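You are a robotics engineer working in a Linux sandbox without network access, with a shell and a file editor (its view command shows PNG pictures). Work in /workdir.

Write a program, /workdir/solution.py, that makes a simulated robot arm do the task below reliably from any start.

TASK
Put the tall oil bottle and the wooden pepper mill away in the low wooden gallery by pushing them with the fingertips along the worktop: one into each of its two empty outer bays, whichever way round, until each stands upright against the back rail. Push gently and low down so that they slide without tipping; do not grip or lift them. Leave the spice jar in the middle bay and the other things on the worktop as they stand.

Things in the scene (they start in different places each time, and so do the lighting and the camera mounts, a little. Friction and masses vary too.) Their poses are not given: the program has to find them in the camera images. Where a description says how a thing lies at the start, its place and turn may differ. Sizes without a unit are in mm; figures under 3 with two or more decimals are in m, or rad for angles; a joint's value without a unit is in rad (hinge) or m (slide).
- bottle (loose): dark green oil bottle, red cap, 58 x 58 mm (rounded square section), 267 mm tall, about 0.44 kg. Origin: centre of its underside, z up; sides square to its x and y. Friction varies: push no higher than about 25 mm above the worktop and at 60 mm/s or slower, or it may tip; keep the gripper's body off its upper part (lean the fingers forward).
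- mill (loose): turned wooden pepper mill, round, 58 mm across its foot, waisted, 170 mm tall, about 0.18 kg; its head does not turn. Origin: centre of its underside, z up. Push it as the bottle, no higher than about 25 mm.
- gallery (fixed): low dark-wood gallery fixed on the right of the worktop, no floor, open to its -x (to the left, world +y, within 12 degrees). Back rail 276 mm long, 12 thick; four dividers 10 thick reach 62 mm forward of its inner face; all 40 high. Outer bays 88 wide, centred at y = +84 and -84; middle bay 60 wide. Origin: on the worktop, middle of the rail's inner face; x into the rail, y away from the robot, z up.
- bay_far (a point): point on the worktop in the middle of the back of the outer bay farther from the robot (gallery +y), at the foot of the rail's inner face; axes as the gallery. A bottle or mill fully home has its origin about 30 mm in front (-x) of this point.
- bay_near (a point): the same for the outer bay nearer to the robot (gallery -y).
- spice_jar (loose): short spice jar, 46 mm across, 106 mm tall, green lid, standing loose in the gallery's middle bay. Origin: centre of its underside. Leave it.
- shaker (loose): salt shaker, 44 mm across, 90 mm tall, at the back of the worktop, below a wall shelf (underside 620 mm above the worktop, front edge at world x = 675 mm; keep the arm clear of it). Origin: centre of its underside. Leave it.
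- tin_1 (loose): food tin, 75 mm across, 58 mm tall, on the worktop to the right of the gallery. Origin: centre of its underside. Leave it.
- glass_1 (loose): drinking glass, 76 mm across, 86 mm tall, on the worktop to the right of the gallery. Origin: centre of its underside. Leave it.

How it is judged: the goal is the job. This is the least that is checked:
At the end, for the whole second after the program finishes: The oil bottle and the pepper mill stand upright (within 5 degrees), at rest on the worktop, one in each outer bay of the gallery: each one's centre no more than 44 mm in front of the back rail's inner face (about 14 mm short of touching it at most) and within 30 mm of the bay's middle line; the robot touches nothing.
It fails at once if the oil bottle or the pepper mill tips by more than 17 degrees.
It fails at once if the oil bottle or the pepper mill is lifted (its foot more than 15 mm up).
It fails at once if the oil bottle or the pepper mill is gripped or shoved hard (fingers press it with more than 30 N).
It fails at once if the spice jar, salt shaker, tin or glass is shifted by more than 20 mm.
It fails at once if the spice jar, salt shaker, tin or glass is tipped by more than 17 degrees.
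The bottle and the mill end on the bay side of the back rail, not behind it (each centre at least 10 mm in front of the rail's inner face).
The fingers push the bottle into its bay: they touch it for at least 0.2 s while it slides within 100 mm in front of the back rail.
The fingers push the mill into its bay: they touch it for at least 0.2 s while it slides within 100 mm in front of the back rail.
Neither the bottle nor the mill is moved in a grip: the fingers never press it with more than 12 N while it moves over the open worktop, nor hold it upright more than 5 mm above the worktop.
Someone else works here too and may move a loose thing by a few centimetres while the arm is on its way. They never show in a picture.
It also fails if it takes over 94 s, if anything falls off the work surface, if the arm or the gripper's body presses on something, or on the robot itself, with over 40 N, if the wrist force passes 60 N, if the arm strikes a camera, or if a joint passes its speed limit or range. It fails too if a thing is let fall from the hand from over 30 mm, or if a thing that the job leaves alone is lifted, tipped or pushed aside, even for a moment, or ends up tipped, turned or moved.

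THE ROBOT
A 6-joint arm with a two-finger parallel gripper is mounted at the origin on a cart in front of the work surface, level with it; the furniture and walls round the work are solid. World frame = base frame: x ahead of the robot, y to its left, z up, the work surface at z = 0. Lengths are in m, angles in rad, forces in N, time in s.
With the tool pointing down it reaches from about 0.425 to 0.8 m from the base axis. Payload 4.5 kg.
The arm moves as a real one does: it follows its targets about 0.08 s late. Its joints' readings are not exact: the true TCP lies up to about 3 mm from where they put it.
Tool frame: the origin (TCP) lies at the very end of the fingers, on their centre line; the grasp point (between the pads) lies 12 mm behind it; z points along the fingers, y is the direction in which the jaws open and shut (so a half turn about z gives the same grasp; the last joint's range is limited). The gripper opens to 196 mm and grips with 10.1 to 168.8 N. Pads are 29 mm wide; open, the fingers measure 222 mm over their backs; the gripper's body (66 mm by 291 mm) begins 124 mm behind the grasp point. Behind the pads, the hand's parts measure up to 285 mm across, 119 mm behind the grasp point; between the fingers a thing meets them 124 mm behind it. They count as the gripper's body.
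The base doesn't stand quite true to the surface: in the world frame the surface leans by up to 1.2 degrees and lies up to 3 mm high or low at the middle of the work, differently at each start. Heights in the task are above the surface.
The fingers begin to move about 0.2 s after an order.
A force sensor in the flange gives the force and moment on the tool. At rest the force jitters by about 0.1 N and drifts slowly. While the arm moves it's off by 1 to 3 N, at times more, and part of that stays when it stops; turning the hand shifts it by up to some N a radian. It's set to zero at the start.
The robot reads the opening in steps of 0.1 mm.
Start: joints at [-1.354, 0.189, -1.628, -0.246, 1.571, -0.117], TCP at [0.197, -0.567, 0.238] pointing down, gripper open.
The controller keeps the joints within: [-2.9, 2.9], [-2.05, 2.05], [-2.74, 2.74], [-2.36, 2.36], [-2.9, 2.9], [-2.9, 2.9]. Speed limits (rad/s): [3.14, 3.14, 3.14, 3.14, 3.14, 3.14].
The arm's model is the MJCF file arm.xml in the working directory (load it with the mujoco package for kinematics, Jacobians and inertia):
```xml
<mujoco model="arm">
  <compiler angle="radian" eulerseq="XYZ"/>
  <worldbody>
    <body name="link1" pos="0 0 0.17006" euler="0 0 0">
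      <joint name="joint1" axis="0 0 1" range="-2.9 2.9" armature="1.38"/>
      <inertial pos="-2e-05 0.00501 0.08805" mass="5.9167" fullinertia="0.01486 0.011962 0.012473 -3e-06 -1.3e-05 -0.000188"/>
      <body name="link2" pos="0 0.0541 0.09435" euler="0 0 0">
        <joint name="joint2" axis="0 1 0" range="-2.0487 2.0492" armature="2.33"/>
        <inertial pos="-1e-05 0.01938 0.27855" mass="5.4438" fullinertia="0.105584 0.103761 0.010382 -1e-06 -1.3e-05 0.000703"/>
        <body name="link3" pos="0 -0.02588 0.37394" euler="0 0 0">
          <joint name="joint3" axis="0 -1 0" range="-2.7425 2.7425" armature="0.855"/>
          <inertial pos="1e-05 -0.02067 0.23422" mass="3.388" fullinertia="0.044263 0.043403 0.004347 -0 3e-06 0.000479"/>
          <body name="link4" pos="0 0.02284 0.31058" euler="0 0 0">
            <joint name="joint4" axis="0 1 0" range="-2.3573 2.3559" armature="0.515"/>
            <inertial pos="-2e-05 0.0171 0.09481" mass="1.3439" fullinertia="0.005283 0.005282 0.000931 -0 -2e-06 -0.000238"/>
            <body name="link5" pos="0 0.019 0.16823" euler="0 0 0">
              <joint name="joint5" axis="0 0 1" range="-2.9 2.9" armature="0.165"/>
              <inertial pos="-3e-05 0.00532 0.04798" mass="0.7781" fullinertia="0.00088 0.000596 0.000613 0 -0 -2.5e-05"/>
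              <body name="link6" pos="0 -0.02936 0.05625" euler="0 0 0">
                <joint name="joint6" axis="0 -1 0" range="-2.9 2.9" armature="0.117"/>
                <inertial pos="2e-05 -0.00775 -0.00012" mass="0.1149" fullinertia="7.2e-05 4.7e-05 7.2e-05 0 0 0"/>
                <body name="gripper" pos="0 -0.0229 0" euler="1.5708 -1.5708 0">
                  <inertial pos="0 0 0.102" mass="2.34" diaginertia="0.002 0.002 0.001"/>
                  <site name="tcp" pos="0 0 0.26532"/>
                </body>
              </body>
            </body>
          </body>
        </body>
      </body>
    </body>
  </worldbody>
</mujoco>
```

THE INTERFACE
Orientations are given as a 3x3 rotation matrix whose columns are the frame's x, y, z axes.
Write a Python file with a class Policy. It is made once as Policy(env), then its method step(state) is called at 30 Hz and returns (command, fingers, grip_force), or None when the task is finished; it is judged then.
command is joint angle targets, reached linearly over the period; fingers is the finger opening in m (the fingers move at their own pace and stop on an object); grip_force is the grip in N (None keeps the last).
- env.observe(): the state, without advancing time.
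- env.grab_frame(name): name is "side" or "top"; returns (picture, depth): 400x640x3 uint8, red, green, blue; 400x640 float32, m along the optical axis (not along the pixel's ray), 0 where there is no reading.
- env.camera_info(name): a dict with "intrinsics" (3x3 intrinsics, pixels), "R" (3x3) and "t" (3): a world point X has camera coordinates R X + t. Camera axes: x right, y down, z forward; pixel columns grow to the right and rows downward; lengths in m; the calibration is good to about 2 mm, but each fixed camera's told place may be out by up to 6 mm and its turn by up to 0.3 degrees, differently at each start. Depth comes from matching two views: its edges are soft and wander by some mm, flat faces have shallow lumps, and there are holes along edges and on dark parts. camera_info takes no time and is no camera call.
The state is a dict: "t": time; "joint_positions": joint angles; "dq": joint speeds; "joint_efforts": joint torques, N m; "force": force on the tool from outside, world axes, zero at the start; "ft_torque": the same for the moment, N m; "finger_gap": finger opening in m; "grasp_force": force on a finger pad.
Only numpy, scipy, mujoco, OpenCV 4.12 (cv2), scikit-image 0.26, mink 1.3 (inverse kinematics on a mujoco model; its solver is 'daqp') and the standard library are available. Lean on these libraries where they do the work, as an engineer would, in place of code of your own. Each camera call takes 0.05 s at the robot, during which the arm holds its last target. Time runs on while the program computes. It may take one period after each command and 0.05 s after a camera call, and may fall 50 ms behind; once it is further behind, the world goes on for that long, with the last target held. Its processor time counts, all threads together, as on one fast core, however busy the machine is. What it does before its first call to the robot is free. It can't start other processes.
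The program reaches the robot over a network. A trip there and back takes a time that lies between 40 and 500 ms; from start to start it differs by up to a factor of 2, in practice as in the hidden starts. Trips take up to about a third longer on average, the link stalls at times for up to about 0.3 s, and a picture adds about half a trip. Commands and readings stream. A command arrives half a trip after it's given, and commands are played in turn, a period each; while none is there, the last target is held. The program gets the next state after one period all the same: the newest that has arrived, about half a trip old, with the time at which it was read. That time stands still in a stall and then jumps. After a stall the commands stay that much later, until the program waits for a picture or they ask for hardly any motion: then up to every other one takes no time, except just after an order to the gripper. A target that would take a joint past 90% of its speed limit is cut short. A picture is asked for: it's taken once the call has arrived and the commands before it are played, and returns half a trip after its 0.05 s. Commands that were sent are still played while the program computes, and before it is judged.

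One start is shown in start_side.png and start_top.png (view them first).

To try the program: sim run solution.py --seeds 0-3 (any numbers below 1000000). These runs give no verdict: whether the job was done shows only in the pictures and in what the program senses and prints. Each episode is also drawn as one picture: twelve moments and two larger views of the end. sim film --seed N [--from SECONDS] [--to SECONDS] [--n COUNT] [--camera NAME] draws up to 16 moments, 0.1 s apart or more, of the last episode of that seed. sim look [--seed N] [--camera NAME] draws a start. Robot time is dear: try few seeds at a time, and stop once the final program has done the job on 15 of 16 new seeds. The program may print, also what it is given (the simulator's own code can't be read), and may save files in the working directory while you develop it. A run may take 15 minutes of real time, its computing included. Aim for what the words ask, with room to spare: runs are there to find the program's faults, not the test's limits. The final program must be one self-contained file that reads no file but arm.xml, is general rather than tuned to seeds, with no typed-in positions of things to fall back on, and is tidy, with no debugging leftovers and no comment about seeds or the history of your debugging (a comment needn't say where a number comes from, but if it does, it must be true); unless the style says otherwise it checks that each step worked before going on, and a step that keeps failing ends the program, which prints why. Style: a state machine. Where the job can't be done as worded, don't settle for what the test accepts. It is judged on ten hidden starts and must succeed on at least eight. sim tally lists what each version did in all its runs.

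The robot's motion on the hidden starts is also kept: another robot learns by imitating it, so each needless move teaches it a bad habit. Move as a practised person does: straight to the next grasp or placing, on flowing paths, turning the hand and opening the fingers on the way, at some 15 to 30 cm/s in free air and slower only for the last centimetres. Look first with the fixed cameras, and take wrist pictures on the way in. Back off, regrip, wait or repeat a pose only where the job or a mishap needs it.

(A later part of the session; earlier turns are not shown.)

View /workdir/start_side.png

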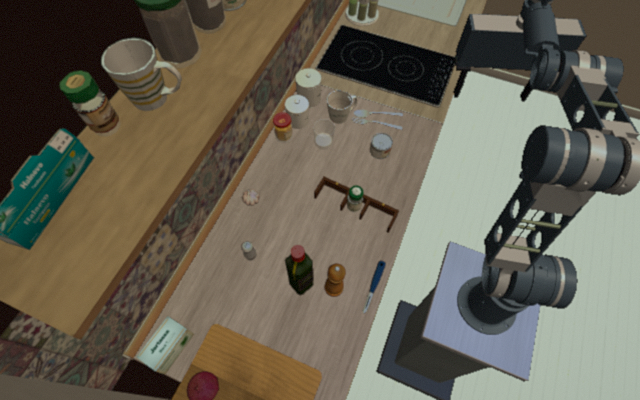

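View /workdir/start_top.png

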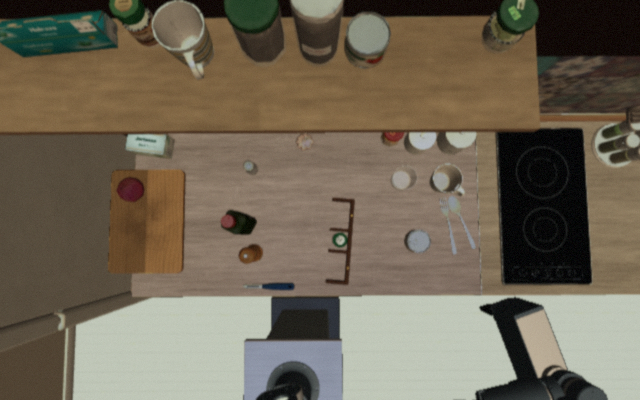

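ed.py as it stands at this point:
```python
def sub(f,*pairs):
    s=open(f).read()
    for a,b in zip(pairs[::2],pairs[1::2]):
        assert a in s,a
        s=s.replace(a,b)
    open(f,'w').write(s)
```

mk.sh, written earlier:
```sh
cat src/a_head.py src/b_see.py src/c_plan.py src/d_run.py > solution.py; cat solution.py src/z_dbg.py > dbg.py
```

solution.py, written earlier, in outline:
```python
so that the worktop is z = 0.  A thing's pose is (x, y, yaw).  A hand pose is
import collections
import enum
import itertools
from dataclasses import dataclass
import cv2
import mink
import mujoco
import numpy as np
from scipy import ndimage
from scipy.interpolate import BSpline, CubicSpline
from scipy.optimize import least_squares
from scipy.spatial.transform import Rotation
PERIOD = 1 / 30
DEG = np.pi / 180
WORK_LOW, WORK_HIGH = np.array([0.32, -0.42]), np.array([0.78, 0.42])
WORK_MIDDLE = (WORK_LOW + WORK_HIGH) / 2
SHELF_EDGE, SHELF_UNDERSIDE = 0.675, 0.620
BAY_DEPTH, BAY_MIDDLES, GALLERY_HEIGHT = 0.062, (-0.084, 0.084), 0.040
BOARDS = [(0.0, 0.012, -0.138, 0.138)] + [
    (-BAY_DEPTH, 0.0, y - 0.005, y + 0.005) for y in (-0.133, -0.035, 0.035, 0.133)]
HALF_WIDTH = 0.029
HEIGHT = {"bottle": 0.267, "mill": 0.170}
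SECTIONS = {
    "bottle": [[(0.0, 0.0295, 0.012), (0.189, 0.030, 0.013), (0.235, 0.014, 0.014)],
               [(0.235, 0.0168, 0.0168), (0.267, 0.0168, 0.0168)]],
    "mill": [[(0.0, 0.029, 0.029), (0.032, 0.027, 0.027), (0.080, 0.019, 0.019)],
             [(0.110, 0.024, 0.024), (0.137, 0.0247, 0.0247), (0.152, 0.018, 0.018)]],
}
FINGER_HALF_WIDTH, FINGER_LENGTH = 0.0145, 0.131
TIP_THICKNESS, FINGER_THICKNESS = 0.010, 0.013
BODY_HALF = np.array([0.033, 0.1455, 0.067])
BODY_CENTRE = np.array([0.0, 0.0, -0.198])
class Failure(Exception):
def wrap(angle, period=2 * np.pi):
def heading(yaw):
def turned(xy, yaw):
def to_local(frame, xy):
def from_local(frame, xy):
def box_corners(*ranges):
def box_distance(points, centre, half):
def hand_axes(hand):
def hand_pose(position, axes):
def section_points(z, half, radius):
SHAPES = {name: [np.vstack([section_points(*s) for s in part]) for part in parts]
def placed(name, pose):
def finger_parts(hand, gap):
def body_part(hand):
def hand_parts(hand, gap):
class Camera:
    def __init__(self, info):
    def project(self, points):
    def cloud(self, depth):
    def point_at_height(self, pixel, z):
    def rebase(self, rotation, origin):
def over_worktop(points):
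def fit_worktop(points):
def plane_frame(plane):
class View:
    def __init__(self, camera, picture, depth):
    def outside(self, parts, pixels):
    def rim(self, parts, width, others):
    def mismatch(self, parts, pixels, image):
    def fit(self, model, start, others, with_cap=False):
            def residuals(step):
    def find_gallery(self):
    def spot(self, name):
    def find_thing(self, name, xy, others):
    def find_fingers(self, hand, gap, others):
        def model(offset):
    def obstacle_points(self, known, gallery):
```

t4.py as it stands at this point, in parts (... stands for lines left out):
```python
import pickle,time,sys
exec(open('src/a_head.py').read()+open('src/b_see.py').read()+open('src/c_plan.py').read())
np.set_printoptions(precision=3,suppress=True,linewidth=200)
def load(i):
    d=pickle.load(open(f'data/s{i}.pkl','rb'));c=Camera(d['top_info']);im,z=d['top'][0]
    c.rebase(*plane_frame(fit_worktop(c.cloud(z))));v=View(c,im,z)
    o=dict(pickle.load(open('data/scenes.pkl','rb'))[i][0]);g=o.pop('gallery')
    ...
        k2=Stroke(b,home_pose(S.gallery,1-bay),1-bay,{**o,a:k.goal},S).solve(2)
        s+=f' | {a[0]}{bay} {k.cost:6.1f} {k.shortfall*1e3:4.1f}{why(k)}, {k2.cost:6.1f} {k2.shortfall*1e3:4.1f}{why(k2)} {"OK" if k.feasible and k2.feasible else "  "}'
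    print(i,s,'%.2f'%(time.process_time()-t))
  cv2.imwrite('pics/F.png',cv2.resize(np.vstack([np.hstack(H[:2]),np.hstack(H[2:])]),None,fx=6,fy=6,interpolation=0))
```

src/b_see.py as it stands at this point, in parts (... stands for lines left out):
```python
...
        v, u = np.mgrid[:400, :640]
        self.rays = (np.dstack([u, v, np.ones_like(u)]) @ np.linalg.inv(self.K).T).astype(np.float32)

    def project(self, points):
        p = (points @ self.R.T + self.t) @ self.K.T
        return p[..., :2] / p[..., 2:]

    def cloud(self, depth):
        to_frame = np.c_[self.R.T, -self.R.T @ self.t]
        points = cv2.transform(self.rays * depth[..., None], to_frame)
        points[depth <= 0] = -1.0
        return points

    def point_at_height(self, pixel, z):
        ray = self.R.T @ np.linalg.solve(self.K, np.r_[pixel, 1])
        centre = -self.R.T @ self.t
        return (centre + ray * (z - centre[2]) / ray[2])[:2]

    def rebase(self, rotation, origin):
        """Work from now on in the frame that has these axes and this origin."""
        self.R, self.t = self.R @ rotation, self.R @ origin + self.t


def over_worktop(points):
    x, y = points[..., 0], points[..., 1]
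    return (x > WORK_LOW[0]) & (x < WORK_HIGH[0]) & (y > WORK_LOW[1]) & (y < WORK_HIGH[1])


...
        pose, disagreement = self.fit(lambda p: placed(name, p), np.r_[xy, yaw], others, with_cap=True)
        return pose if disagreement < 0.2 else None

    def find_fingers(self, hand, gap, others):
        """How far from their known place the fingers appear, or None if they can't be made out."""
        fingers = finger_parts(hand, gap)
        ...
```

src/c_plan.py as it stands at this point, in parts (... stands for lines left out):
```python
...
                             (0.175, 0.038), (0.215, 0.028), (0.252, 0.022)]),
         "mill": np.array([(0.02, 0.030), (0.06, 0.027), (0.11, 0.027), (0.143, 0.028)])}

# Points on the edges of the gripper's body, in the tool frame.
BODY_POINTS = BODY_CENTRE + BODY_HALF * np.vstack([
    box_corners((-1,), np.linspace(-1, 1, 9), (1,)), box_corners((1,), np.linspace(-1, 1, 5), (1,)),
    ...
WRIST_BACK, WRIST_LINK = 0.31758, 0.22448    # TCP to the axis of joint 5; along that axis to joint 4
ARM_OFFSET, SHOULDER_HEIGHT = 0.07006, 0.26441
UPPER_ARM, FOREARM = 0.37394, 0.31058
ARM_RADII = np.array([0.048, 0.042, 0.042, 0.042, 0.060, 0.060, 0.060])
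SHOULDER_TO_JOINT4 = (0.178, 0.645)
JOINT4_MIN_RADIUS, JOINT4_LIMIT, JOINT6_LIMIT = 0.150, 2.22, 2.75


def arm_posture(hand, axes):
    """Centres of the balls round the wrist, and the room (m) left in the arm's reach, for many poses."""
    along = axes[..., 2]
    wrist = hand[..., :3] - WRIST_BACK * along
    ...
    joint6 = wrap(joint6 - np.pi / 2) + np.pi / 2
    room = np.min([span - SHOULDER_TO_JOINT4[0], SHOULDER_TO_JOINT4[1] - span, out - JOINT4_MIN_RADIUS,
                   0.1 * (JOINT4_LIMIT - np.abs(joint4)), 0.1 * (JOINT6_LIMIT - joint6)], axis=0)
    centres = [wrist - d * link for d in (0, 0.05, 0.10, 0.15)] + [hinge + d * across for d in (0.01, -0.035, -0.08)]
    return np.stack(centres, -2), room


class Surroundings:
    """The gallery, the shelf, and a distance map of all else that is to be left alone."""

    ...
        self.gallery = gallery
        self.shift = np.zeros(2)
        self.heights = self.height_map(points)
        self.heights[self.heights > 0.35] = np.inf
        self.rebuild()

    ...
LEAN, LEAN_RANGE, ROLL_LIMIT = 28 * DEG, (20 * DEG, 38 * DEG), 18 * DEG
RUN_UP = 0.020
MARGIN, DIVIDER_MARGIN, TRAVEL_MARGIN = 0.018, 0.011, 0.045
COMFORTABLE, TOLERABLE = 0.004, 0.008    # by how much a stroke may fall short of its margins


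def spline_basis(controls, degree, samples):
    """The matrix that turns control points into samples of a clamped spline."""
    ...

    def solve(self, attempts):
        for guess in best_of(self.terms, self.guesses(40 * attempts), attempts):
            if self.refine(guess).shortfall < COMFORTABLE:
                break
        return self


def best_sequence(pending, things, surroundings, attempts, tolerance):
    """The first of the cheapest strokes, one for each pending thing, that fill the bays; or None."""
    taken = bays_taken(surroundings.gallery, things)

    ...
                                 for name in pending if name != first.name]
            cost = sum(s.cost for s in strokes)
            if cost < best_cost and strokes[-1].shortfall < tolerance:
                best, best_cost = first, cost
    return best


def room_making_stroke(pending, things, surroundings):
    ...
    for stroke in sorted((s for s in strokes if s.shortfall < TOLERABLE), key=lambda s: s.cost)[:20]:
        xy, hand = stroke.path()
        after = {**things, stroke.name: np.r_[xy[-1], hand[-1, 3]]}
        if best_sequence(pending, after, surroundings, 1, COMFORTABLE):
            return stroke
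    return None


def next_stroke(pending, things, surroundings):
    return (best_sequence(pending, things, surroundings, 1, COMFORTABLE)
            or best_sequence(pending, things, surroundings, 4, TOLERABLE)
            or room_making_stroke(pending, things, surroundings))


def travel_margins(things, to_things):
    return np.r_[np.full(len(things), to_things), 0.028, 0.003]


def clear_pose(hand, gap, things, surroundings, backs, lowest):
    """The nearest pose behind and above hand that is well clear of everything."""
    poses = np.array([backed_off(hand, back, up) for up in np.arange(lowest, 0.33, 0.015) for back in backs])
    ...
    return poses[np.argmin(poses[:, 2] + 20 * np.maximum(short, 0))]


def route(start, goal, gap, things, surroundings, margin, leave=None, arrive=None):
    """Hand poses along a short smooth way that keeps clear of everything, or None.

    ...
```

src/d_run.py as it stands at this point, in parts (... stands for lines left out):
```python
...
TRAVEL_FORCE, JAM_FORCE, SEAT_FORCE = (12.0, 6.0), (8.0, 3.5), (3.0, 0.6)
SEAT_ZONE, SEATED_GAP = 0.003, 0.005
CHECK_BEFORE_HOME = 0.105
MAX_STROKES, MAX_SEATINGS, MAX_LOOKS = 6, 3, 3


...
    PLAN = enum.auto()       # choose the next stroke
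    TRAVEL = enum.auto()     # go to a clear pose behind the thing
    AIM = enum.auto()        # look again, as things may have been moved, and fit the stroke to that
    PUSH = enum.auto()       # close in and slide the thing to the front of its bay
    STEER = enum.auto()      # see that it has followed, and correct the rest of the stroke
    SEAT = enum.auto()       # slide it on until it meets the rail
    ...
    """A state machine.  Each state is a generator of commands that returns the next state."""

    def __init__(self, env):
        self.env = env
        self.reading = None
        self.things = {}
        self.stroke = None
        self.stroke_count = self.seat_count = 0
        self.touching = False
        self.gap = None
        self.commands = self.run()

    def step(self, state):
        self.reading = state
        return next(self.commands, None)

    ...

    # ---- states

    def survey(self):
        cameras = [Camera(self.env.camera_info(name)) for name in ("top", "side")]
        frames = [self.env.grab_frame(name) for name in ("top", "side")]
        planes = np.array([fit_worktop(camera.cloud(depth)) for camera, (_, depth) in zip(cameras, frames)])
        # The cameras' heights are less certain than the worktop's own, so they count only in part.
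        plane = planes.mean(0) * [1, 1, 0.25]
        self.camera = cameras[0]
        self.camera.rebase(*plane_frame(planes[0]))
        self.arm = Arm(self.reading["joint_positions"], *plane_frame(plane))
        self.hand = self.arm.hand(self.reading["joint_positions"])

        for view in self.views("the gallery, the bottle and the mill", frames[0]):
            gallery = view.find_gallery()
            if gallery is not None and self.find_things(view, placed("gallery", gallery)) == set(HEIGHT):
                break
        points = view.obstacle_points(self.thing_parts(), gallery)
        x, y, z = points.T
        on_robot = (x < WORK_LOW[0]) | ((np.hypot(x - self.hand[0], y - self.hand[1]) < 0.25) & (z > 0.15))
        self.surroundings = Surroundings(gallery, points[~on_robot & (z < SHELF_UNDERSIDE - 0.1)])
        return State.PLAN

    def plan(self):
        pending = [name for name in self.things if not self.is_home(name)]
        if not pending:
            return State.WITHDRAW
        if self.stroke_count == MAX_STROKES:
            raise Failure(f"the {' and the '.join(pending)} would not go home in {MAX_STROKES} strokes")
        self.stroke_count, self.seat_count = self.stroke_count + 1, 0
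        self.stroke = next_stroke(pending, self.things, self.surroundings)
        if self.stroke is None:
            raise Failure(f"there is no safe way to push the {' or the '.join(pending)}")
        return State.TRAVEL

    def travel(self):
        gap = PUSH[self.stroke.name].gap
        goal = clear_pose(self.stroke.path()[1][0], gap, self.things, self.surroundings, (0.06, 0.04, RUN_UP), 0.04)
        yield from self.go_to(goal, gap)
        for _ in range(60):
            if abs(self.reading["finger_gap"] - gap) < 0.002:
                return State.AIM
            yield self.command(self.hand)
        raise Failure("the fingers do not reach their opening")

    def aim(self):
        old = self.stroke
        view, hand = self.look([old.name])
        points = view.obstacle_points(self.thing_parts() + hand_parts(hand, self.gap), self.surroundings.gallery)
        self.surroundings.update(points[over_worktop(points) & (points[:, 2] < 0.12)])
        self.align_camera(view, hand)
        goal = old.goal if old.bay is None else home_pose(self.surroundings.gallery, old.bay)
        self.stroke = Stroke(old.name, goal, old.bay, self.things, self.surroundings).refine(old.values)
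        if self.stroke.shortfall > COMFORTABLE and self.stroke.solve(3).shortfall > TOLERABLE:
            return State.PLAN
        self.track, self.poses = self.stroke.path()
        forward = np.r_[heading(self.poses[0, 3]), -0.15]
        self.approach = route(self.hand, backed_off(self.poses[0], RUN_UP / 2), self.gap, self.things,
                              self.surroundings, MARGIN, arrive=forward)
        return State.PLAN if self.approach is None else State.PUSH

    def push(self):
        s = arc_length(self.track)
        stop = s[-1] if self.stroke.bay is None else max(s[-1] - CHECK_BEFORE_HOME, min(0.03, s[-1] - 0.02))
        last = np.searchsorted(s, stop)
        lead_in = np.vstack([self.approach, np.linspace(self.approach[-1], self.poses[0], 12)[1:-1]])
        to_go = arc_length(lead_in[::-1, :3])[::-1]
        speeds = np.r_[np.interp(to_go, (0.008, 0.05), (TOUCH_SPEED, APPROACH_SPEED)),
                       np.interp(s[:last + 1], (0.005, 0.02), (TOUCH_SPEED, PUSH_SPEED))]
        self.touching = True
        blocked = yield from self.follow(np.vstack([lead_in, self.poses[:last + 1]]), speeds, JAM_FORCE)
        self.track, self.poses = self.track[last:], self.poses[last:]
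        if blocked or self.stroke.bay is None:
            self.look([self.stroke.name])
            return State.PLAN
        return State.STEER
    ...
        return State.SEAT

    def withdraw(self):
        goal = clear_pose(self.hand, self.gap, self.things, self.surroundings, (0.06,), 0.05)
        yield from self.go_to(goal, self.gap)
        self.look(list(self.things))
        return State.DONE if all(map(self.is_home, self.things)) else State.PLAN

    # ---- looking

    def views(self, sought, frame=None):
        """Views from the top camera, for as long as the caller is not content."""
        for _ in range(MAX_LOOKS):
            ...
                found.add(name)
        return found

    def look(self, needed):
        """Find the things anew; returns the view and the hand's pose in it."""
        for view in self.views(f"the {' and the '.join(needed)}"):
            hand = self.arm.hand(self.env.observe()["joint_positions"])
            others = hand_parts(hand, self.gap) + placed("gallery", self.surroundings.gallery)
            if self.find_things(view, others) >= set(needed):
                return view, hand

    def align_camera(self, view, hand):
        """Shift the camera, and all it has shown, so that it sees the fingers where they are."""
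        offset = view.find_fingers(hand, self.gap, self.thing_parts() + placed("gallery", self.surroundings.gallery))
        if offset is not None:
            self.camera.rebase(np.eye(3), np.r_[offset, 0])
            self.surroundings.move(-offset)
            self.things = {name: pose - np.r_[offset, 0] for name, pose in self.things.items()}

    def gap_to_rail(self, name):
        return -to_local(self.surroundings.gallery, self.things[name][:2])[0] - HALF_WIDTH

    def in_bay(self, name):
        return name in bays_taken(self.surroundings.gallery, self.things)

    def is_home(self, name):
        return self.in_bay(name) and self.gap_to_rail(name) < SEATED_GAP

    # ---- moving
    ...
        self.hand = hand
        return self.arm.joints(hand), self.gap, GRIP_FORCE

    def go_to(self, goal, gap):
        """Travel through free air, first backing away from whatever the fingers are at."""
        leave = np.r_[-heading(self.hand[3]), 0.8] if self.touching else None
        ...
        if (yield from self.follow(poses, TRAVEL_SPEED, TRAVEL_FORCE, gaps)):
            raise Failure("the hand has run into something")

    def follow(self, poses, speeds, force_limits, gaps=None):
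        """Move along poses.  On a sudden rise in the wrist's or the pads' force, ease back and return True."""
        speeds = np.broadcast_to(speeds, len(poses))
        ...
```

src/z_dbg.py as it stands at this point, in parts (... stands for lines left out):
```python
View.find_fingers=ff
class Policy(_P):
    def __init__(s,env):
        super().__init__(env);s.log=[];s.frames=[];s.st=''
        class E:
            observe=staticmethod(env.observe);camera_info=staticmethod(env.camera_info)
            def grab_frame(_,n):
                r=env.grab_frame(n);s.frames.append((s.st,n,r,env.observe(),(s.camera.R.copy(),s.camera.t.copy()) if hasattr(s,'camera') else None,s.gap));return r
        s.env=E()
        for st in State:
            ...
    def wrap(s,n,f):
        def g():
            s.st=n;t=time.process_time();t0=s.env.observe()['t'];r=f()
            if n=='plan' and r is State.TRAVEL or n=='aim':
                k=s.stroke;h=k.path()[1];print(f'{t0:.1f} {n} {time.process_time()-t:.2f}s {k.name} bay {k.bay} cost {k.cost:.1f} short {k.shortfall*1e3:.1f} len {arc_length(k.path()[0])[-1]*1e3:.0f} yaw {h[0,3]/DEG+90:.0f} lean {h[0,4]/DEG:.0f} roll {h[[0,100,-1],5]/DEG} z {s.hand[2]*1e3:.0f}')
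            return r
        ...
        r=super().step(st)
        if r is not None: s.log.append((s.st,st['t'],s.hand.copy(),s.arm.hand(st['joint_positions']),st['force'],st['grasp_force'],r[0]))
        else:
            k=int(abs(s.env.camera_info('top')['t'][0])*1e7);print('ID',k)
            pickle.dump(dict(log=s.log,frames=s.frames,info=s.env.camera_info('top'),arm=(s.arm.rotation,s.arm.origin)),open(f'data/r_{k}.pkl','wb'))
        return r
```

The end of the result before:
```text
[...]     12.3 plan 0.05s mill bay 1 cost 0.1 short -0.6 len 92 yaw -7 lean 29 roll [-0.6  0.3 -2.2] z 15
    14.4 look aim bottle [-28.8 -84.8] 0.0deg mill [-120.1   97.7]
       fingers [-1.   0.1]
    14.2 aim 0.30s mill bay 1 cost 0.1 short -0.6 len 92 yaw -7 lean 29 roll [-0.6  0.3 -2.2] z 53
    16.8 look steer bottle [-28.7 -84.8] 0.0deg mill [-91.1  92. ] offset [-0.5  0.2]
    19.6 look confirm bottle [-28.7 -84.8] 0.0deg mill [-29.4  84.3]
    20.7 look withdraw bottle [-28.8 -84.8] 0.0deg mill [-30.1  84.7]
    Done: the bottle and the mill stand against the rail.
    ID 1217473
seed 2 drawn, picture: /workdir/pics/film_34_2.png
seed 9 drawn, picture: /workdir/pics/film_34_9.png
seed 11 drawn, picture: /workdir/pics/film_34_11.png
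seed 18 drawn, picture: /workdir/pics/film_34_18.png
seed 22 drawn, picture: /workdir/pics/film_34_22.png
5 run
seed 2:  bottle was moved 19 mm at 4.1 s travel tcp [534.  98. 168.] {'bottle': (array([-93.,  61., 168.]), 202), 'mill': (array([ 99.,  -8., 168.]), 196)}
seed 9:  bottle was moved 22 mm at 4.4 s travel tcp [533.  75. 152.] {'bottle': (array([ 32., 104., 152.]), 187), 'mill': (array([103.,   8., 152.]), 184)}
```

View /workdir/pics/film_34_18.png

View /workdir/pics/film_34_9.png

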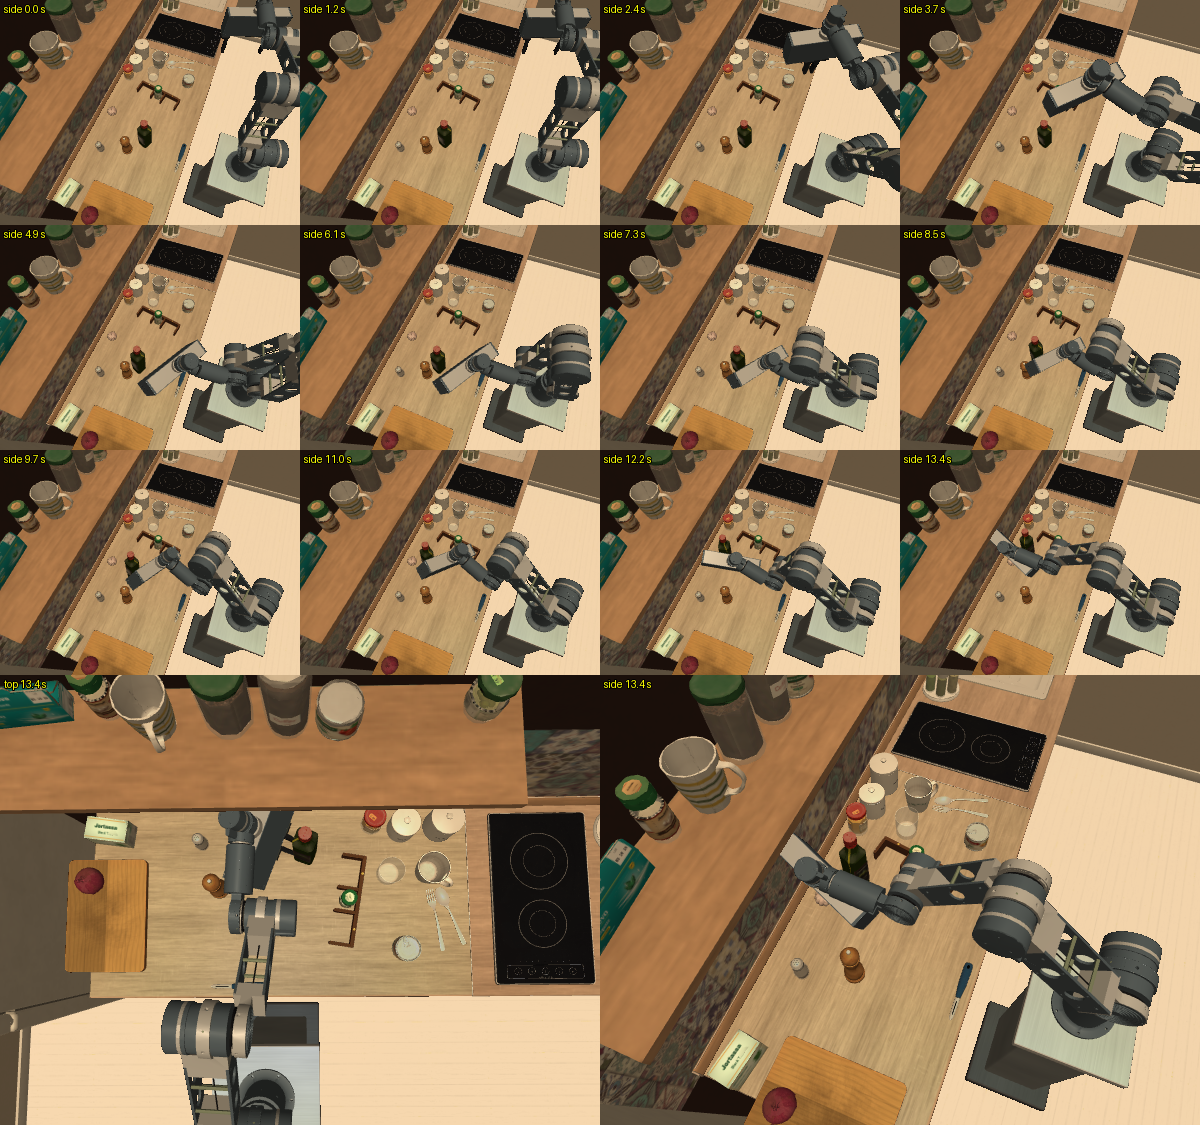

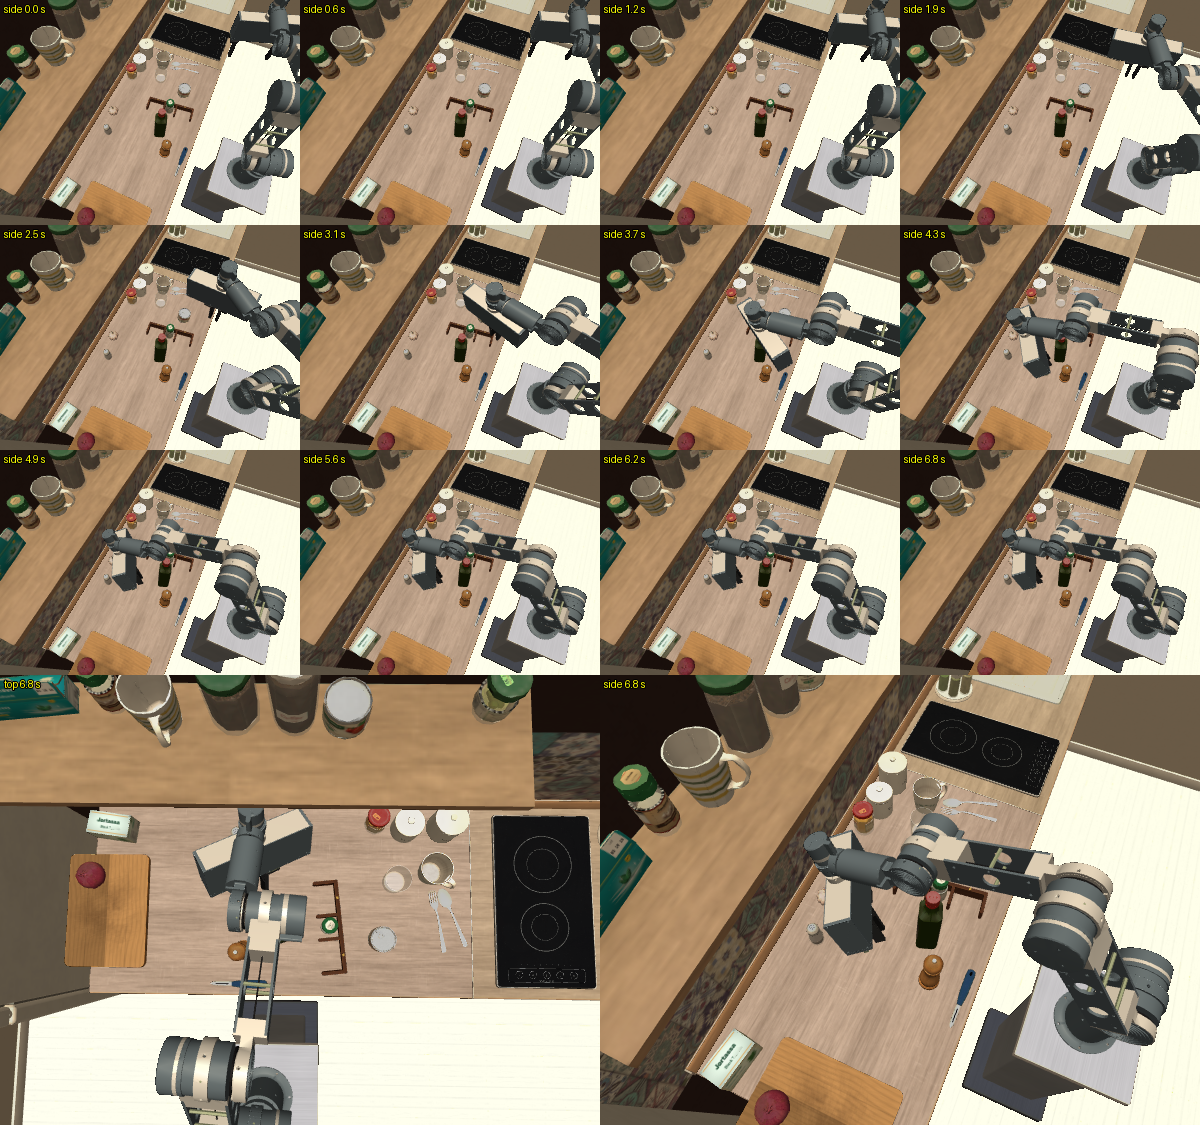

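```bash
cd /workdir; export OMP_NUM_THREADS=1 OPENBLAS_NUM_THREADS=1; python - <<'E'
from ed import sub
sub('src/b_see.py',
'''    def point_at_height(self, pixel, z):
        ray = self.R.T @ np.linalg.solve(self.K, np.r_[pixel, 1])
        centre = -self.R.T @ self.t
        return (centre + ray * (z - centre[2]) / ray[2])[:2]
''','''    def point_at_height(self, pixel, z):
        ray = self.R.T @ np.linalg.solve(self.K, np.r_[pixel, 1])
        return (self.centre + ray * (z - self.centre[2]) / ray[2])[:2]
''',
'''    def project(self, points):''','''    @property
    def centre(self):
        return -self.R.T @ self.t

    def project(self, points):''',
"        to_frame = np.c_[self.R.T, -self.R.T @ self.t]\n        points = cv2.transform(self.rays * depth[..., None], to_frame)","        points = cv2.transform(self.rays * depth[..., None], np.c_[self.R.T, self.centre])",
'''self.R @ origin + self.t
''','''self.R @ origin + self.t

    def move(self, shift):
        """Move the camera, and so all that it shows, along the worktop."""
        self.rebase(np.eye(3), -np.r_[shift, 0])
''',
'''    def find_fingers(''','''    def find_things(self, others):
        """Poses, by name, of those things that can be seen."""
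        spots = {name: spot for name in HEIGHT if (spot := self.spot(name)) is not None}
        poses = {}
        for name, spot in spots.items():
            beside = [part for other in spots if other != name for part in placed(other, np.r_[spots[other], 0])]
            poses[name] = self.find_thing(name, spot, others + beside)
        return {name: pose for name, pose in poses.items() if pose is not None}

    def find_fingers(''')
sub('src/c_plan.py',
"ARM_RADII = np.array([0.048, 0.042, 0.042, 0.042, 0.060, 0.060, 0.060])","ARM_RADII = np.array([0.048, 0.042, 0.042, 0.042, 0.060, 0.060, 0.060, 0.058, 0.058, 0.058])",
"    centres = [wrist - d * link for d in (0, 0.05, 0.10, 0.15)] + [hinge + d * across for d in (0.01, -0.035, -0.08)]\n",
'''    forearm = np.concatenate([np.sin(forearm_pitch)[..., None] * heading(base), np.cos(forearm_pitch)[..., None]], -1)
    centres = ([wrist - d * link for d in (0, 0.05, 0.10, 0.15)] + [hinge + d * across for d in (0.01, -0.035, -0.08)]
               + [hinge - 0.03 * across - d * forearm for d in (0.07, 0.14, 0.21)])
''',
"the balls round the wrist,","the balls round the wrist and forearm,",
"(60, 120)","(66, 120)",
"self.heights[self.heights > 0.35] = np.inf","self.heights[self.heights > WALL_HEIGHT] = np.inf",
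"class Surroundings:",'''def hidden_by_arm(hand, points, eye):
    """For many hand poses, whether the arm comes between the eye and any of their points (..., n, 3)."""
    balls = arm_posture(hand, hand_axes(hand))[0] - eye
    rays = (points - eye) / np.linalg.norm(points - eye, axis=-1, keepdims=True)
    misses = np.linalg.norm(np.cross(balls[..., None, :, :], rays[..., None, :]), axis=-1)
    return (misses < ARM_RADII + 0.015).any((-1, -2))


class Surroundings:''',
"# Points on the edges","WALL_HEIGHT = 0.20    # anything else that is seen to be this high is taken for a wall\n\n# Points on the edges",
)
s=open('src/c_plan.py').read()
a=s.index("def clear_pose(");b=s.index("def route(")
s=s[:a]+'''def clear_pose(hand, thing, gap, things, surroundings, eye):
    """A pose near hand, behind and above the thing, that is well clear of everything and hides nothing from eye."""
    xy = things[thing][:2]
    poses = []
    for share in (0, 0.4, 0.8):
        turn = share * wrap(surroundings.gallery[2] - hand[3])
        swung = np.r_[xy + turned(hand[:2] - xy, turn), hand[2], hand[3] + turn, hand[4:]]
        poses += [backed_off(swung, back, up) for back in (0.06, 0.04, RUN_UP) for up in np.arange(0.04, 0.33, 0.015)]
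    poses = np.array(poses)
    short = (travel_margins(things, TRAVEL_MARGIN) - surroundings.hand_room(poses, gap, things)).max(-1)
    sights = np.stack(np.broadcast_arrays(np.r_[xy, 0], np.r_[xy, HEIGHT[thing]], poses[:, :3]), 1)
    cost = (poses[:, 2] + 0.1 * np.abs(poses[:, 3] - hand[3]) + 20 * np.maximum(short, 0)
            + 0.25 * hidden_by_arm(poses, sights, eye))
    return poses[np.argmin(cost)]


'''+s[b:]
s=s.replace('''"""The first of the cheapest strokes, one for each pending thing, that fill the bays; or None."""''','''"""Of the cheapest strokes that fill the bays, one for each pending thing: their cost and the first, or None."""''')
s=s.replace("                best, best_cost = first, cost\n    return best\n","                best, best_cost = first, cost\n    return best_cost, best\n")
s=s.replace("if best_sequence(pending, after, surroundings, 1, COMFORTABLE):","if best_sequence(pending, after, surroundings, 1, COMFORTABLE)[1]:")
a=s.index("def next_stroke(");b=s.index("def travel_margins")
s=s[:a]+'''def next_stroke(pending, things, surroundings):
    cost, stroke = best_sequence(pending, things, surroundings, 1, COMFORTABLE)
    if cost > AWKWARD_COST * len(pending):
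        new_cost, new_stroke = best_sequence(pending, things, surroundings, 3, TOLERABLE)
        if new_cost < cost:
            stroke = new_stroke
    return stroke or room_making_stroke(pending, things, surroundings)


'''+s[b:]
s=s.replace("            if self.refine(guess).shortfall < COMFORTABLE:","            if self.refine(guess).shortfall < COMFORTABLE and self.cost < AWKWARD_COST:")
s=s.replace("short of its margins\n","short of its margins\nAWKWARD_COST = 1.5                       # a dearer stroke is worth a longer search\n")
open('src/c_plan.py','w').write(s)

s=open('src/d_run.py').read()
a=s.index("    def survey(");b=s.index("    def push(")
s=s[:a]+'''    def survey(self):
        frames = {name: self.env.grab_frame(name) for name in self.cameras}
        planes = []
        for name, camera in self.cameras.items():
            planes.append(fit_worktop(camera.cloud(frames[name][1])))
            camera.rebase(*plane_frame(planes[-1]))
        # The cameras' heights are less certain than the worktop's own, so they count only in part.
        self.arm = Arm(self.reading["joint_positions"], *plane_frame(np.mean(planes, 0) * [1, 1, 0.25]))
        self.hand = self.arm.hand(self.reading["joint_positions"])

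        top, side = (View(self.cameras[name], *frames[name]) for name in ("top", "side"))
        gallery = top.find_gallery()
        self.things = {} if gallery is None else top.find_things(placed("gallery", gallery))
        from_side = side.find_things([])
        if len(self.things) < len(HEIGHT) or not from_side:
            raise Failure("the gallery, the bottle and the mill cannot all be made out")

        # Bring the side camera into line with the top one, then let the two meet half way.
        apart = np.mean([pose[:2] - self.things[name][:2] for name, pose in from_side.items()], 0)
        side.camera.move(-apart)
        points = np.vstack([top.obstacle_points(self.thing_parts(), gallery),
                            side.obstacle_points(self.thing_parts(), gallery) - np.r_[apart, 0]])
        x, y, z = points.T
        on_robot = (x < WORK_LOW[0]) | ((np.hypot(x - self.hand[0], y - self.hand[1]) < 0.25) & (z > 0.12))
        self.surroundings = Surroundings(gallery, points[~on_robot & (z < SHELF_UNDERSIDE - 0.1)])
        self.move_scene(apart / 2)
        return State.PLAN

    def plan(self):
        pending = [name for name in self.things if not self.is_home(name)]
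        if not pending:
            return State.WITHDRAW
        if self.plan_count == MAX_PLANS:
            raise Failure(f"the {' and the '.join(pending)} would not go home in {MAX_PLANS} tries")
        self.plan_count += 1
        self.stroke = next_stroke(pending, self.things, self.surroundings)
        if self.stroke is None:
            raise Failure(f"there is no safe way to push the {' or the '.join(pending)}")
        start = self.stroke.path()[1][0]
        in_place = (not self.touching and self.gap == PUSH[self.stroke.name].gap
                    and np.hypot(*(start - self.hand)[:2]) < 0.11 and abs(start[3] - self.hand[3]) < 45 * DEG)
        return State.PUSH if in_place else State.TRAVEL

    def travel(self):
        gap = PUSH[self.stroke.name].gap
        yield from self.go_to(self.clear_pose(self.stroke.path()[1][0], gap), gap, TRAVEL_MARGIN)
        for _ in range(60):
            if abs(self.reading["finger_gap"] - gap) < 0.002:
                return State.AIM
            yield self.command(self.hand)
        raise Failure("the fingers do not reach their opening")

    def aim(self):
        old = self.stroke
        view, hand = self.look([old.name])
        points = view.obstacle_points(self.thing_parts() + hand_parts(hand, self.gap), self.surroundings.gallery)
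        self.surroundings.update(points[over_worktop(points) & (points[:, 2] < 0.12)])
        offset = view.find_fingers(hand, self.gap, self.thing_parts() + placed("gallery", self.surroundings.gallery))
        if offset is not None:
            self.move_scene(-offset)

        goal = old.goal if old.bay is None else home_pose(self.surroundings.gallery, old.bay)
        self.stroke = Stroke(old.name, goal, old.bay, self.things, self.surroundings).refine(old.values)
        if self.stroke.shortfall > TOLERABLE or self.stroke.cost > 1.3 * old.cost + AWKWARD_COST:
            return State.PLAN
        return State.DESCEND if self.hand[2] > LAST_LOOK_HEIGHT else State.PUSH

    def descend(self):
        yield from self.go_to(backed_off(self.stroke.path()[1][0], RUN_UP, 0.04), self.gap, MARGIN)
        return State.AIM

'''+s[b:]
a=s.index("    def views(");b=s.index("    def gap_to_rail")
s=s[:a]+'''    def look(self, needed):
        """Find the things anew; one that is hidden keeps its pose.  Returns the view and the hand's pose in it."""
        missing = set(needed)
        for name in ("top", "side") * 2:
            view = View(self.cameras[name], *self.env.grab_frame(name))
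            hand = self.arm.hand(self.env.observe()["joint_positions"])
            found = view.find_things(hand_parts(hand, self.gap) + placed("gallery", self.surroundings.gallery))
            self.things.update(found)
            missing -= set(found)
            if not missing:
                return view, hand
        raise Failure(f"neither camera shows the {' and the '.join(missing)} standing on the worktop")

    def move_scene(self, shift):
        """Correct the cameras' places, and with them all that they have shown."""
        for camera in self.cameras.values():
            camera.move(shift)
        self.surroundings.move(shift)
        self.things = {name: pose + np.r_[shift, 0] for name, pose in self.things.items()}

    def thing_parts(self):
        return [part for name, pose in self.things.items() for part in placed(name, pose)]

'''+s[b:]
a=s.index("    def go_to(");b=s.index("    def follow(")
s=s[:a]+'''    def clear_pose(self, hand, gap):
        return clear_pose(hand, self.stroke.name, gap, self.things, self.surroundings, self.cameras["top"].centre)

    def way_to(self, goal, gap, margin, arrive=None):
        leave = np.r_[-heading(self.hand[3]), 0.8] if self.touching else None
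        poses = route(self.hand, goal, gap, self.things, self.surroundings, margin, leave, arrive)
        if poses is None:
            raise Failure("there is no clear way for the hand")
        return poses

    def go_to(self, goal, gap, margin):
        """Travel through free air, setting the fingers once they are off whatever they have pushed."""
        poses = self.way_to(goal, gap, margin)
        gaps = np.where(arc_length(poses[:, :3]) < 0.03, self.gap, gap) if self.touching else gap
        self.touching = False
        if (yield from self.follow(poses, TRAVEL_SPEED, TRAVEL_FORCE, gaps)):
            raise Failure("the hand has run into something")

'''+s[b:]
open('src/d_run.py','w').write(s)
sub('src/d_run.py',
'''    def push(self):
''','''    def push(self):
        self.track, self.poses = self.stroke.path()
        approach = self.way_to(backed_off(self.poses[0], RUN_UP / 2), self.gap, MARGIN,
                               arrive=np.r_[heading(self.poses[0, 3]), -0.15])
''',
"np.vstack([self.approach, np.linspace(self.approach[-1],","np.vstack([approach, np.linspace(approach[-1],",
"        self.touching = True\n","        self.touching, self.seat_count = True, 0\n",
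"self.stroke_count = self.seat_count = 0","self.plan_count = self.seat_count = 0",
"MAX_STROKES, MAX_SEATINGS, MAX_LOOKS = 6, 3, 3","LAST_LOOK_HEIGHT = 0.125\nMAX_PLANS, MAX_SEATINGS = 7, 3",
'''        goal = clear_pose(self.hand, self.gap, self.things, self.surroundings, (0.06,), 0.05)
        yield from self.go_to(goal, self.gap)
''','''        yield from self.go_to(self.clear_pose(self.hand, self.gap), self.gap, TRAVEL_MARGIN)
''',
"    PUSH = enum","    DESCEND = enum.auto()    # where the clear pose is high up, come down for a last look\n    PUSH = enum",
'''        self.env = env
        self.reading = None
        self.things = {}
        self.stroke = None
''','''        self.env = env
        self.cameras = {name: Camera(env.camera_info(name)) for name in ("top", "side")}
        self.arm = self.surroundings = None
        self.things = {}
        self.reading = None                 # the robot's newest state
        self.hand = self.gap = None         # the hand pose and finger opening last ordered
        self.stroke = None
        self.track = self.poses = None      # what is left of the stroke, for the thing and for the hand
''',"        self.gap = None\n        self.commands","        self.commands")
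sub('src/z_dbg.py',"(s.camera.R.copy(),s.camera.t.copy()) if hasattr(s,'camera') else None","(s.cameras[n].R.copy(),s.cameras[n].t.copy())","r is State.TRAVEL","r is not State.WITHDRAW",
"super().__init__(env);","super().__init__(env);print('ID',int(abs(env.camera_info('top')['t'][0])*1e7));",";print('ID',k)","")
E
sh mk.sh
cat > t4.py <<'E'
import pickle,time,sys
from solution import *
def load(i):
    d=pickle.load(open(f'data/s{i}.pkl','rb'))
    class E:
        camera_info=staticmethod(lambda n:d[n+'_info']);grab_frame=staticmethod(lambda n:d[n][0])
    p=Policy(E);p.reading=d['s0'];p.survey();return p.things,p.surroundings
if __name__=='__main__':
  H=[]
  for i in range(24):
    t=time.process_time();o,S=load(i);t=time.process_time()-t
    print(i,round(t,2),'wall',[round(float(.15+.0125*np.argmax(np.isinf(S.heights[:,j]))),3) for j in range(30,100,8)])
    if i in (0,3,9,10,11,18):H.append(np.clip((S.heights[::-1,::-1]+.03)*1000,0,255).astype(np.uint8))
  cv2.imwrite('pics/F.png',cv2.resize(np.vstack([np.hstack(H[i:i+2]) for i in (0,2,4)]),None,fx=6,fy=6,interpolation=0))
E
python t4.py
```

View /workdir/pics/F.png

```text
0 0.4 wall [0.888, 0.888, 0.888, 0.888, 0.888, 0.888, 0.875, 0.863, 0.875]
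1 0.34 wall [0.875, 0.888, 0.875, 0.875, 0.863, 0.875, 0.888, 0.875, 0.863]
2 0.32 wall [0.888, 0.875, 0.888, 0.888, 0.15, 0.15, 0.888, 0.888, 0.875]
3 0.34 wall [0.875, 0.875, 0.875, 0.875, 0.875, 0.875, 0.875, 0.875, 0.875]
4 0.29 wall [0.875, 0.888, 0.875, 0.888, 0.875, 0.875, 0.875, 0.863, 0.863]
5 0.31 wall [0.875, 0.875, 0.875, 0.875, 0.875, 0.875, 0.875, 0.15, 0.888]
6 0.33 wall [0.875, 0.875, 0.875, 0.875, 0.875, 0.863, 0.875, 0.875, 0.863]
7 0.31 wall [0.875, 0.875, 0.888, 0.875, 0.875, 0.888, 0.875, 0.888, 0.863]
8 0.3 wall [0.888, 0.15, 0.875, 0.875, 0.875, 0.875, 0.875, 0.863, 0.875]
9 0.34 wall [0.888, 0.888, 0.875, 0.888, 0.888, 0.888, 0.875, 0.888, 0.888]
10 0.32 wall [0.875, 0.888, 0.888, 0.875, 0.875, 0.863, 0.875, 0.875, 0.875]
11 0.32 wall [0.875, 0.875, 0.875, 0.875, 0.863, 0.85, 0.85, 0.85, 0.863]
12 0.3 wall [0.875, 0.875, 0.85, 0.863, 0.15, 0.15, 0.875, 0.875, 0.875]
13 0.28 wall [0.888, 0.888, 0.888, 0.888, 0.9, 0.9, 0.875, 0.15, 0.875]
14 0.29 wall [0.875, 0.15, 0.875, 0.15, 0.875, 0.15, 0.85, 0.863, 0.875]
15 0.33 wall [0.875, 0.15, 0.15, 0.875, 0.875, 0.875, 0.875, 0.875, 0.875]
16 0.29 wall [0.863, 0.875, 0.875, 0.15, 0.15, 0.863, 0.863, 0.863, 0.15]
17 0.32 wall [0.15, 0.863, 0.875, 0.863, 0.875, 0.863, 0.863, 0.863, 0.875]
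18 0.34 wall [0.888, 0.888, 0.875, 0.875, 0.875, 0.863, 0.863, 0.875, 0.875]
19 0.31 wall [0.875, 0.888, 0.888, 0.888, 0.863, 0.875, 0.875, 0.863, 0.863]
20 0.31 wall [0.875, 0.888, 0.875, 0.875, 0.863, 0.875, 0.875, 0.875, 0.875]
21 0.32 wall [0.888, 0.875, 0.888, 0.888, 0.875, 0.875, 0.888, 0.875, 0.875]
22 0.3 wall [0.863, 0.875, 0.875, 0.863, 0.863, 0.863, 0.863, 0.888, 0.875]
23 0.29 wall [0.888, 0.875, 0.875, 0.888, 0.888, 0.875, 0.863, 0.875, 0.888]
```

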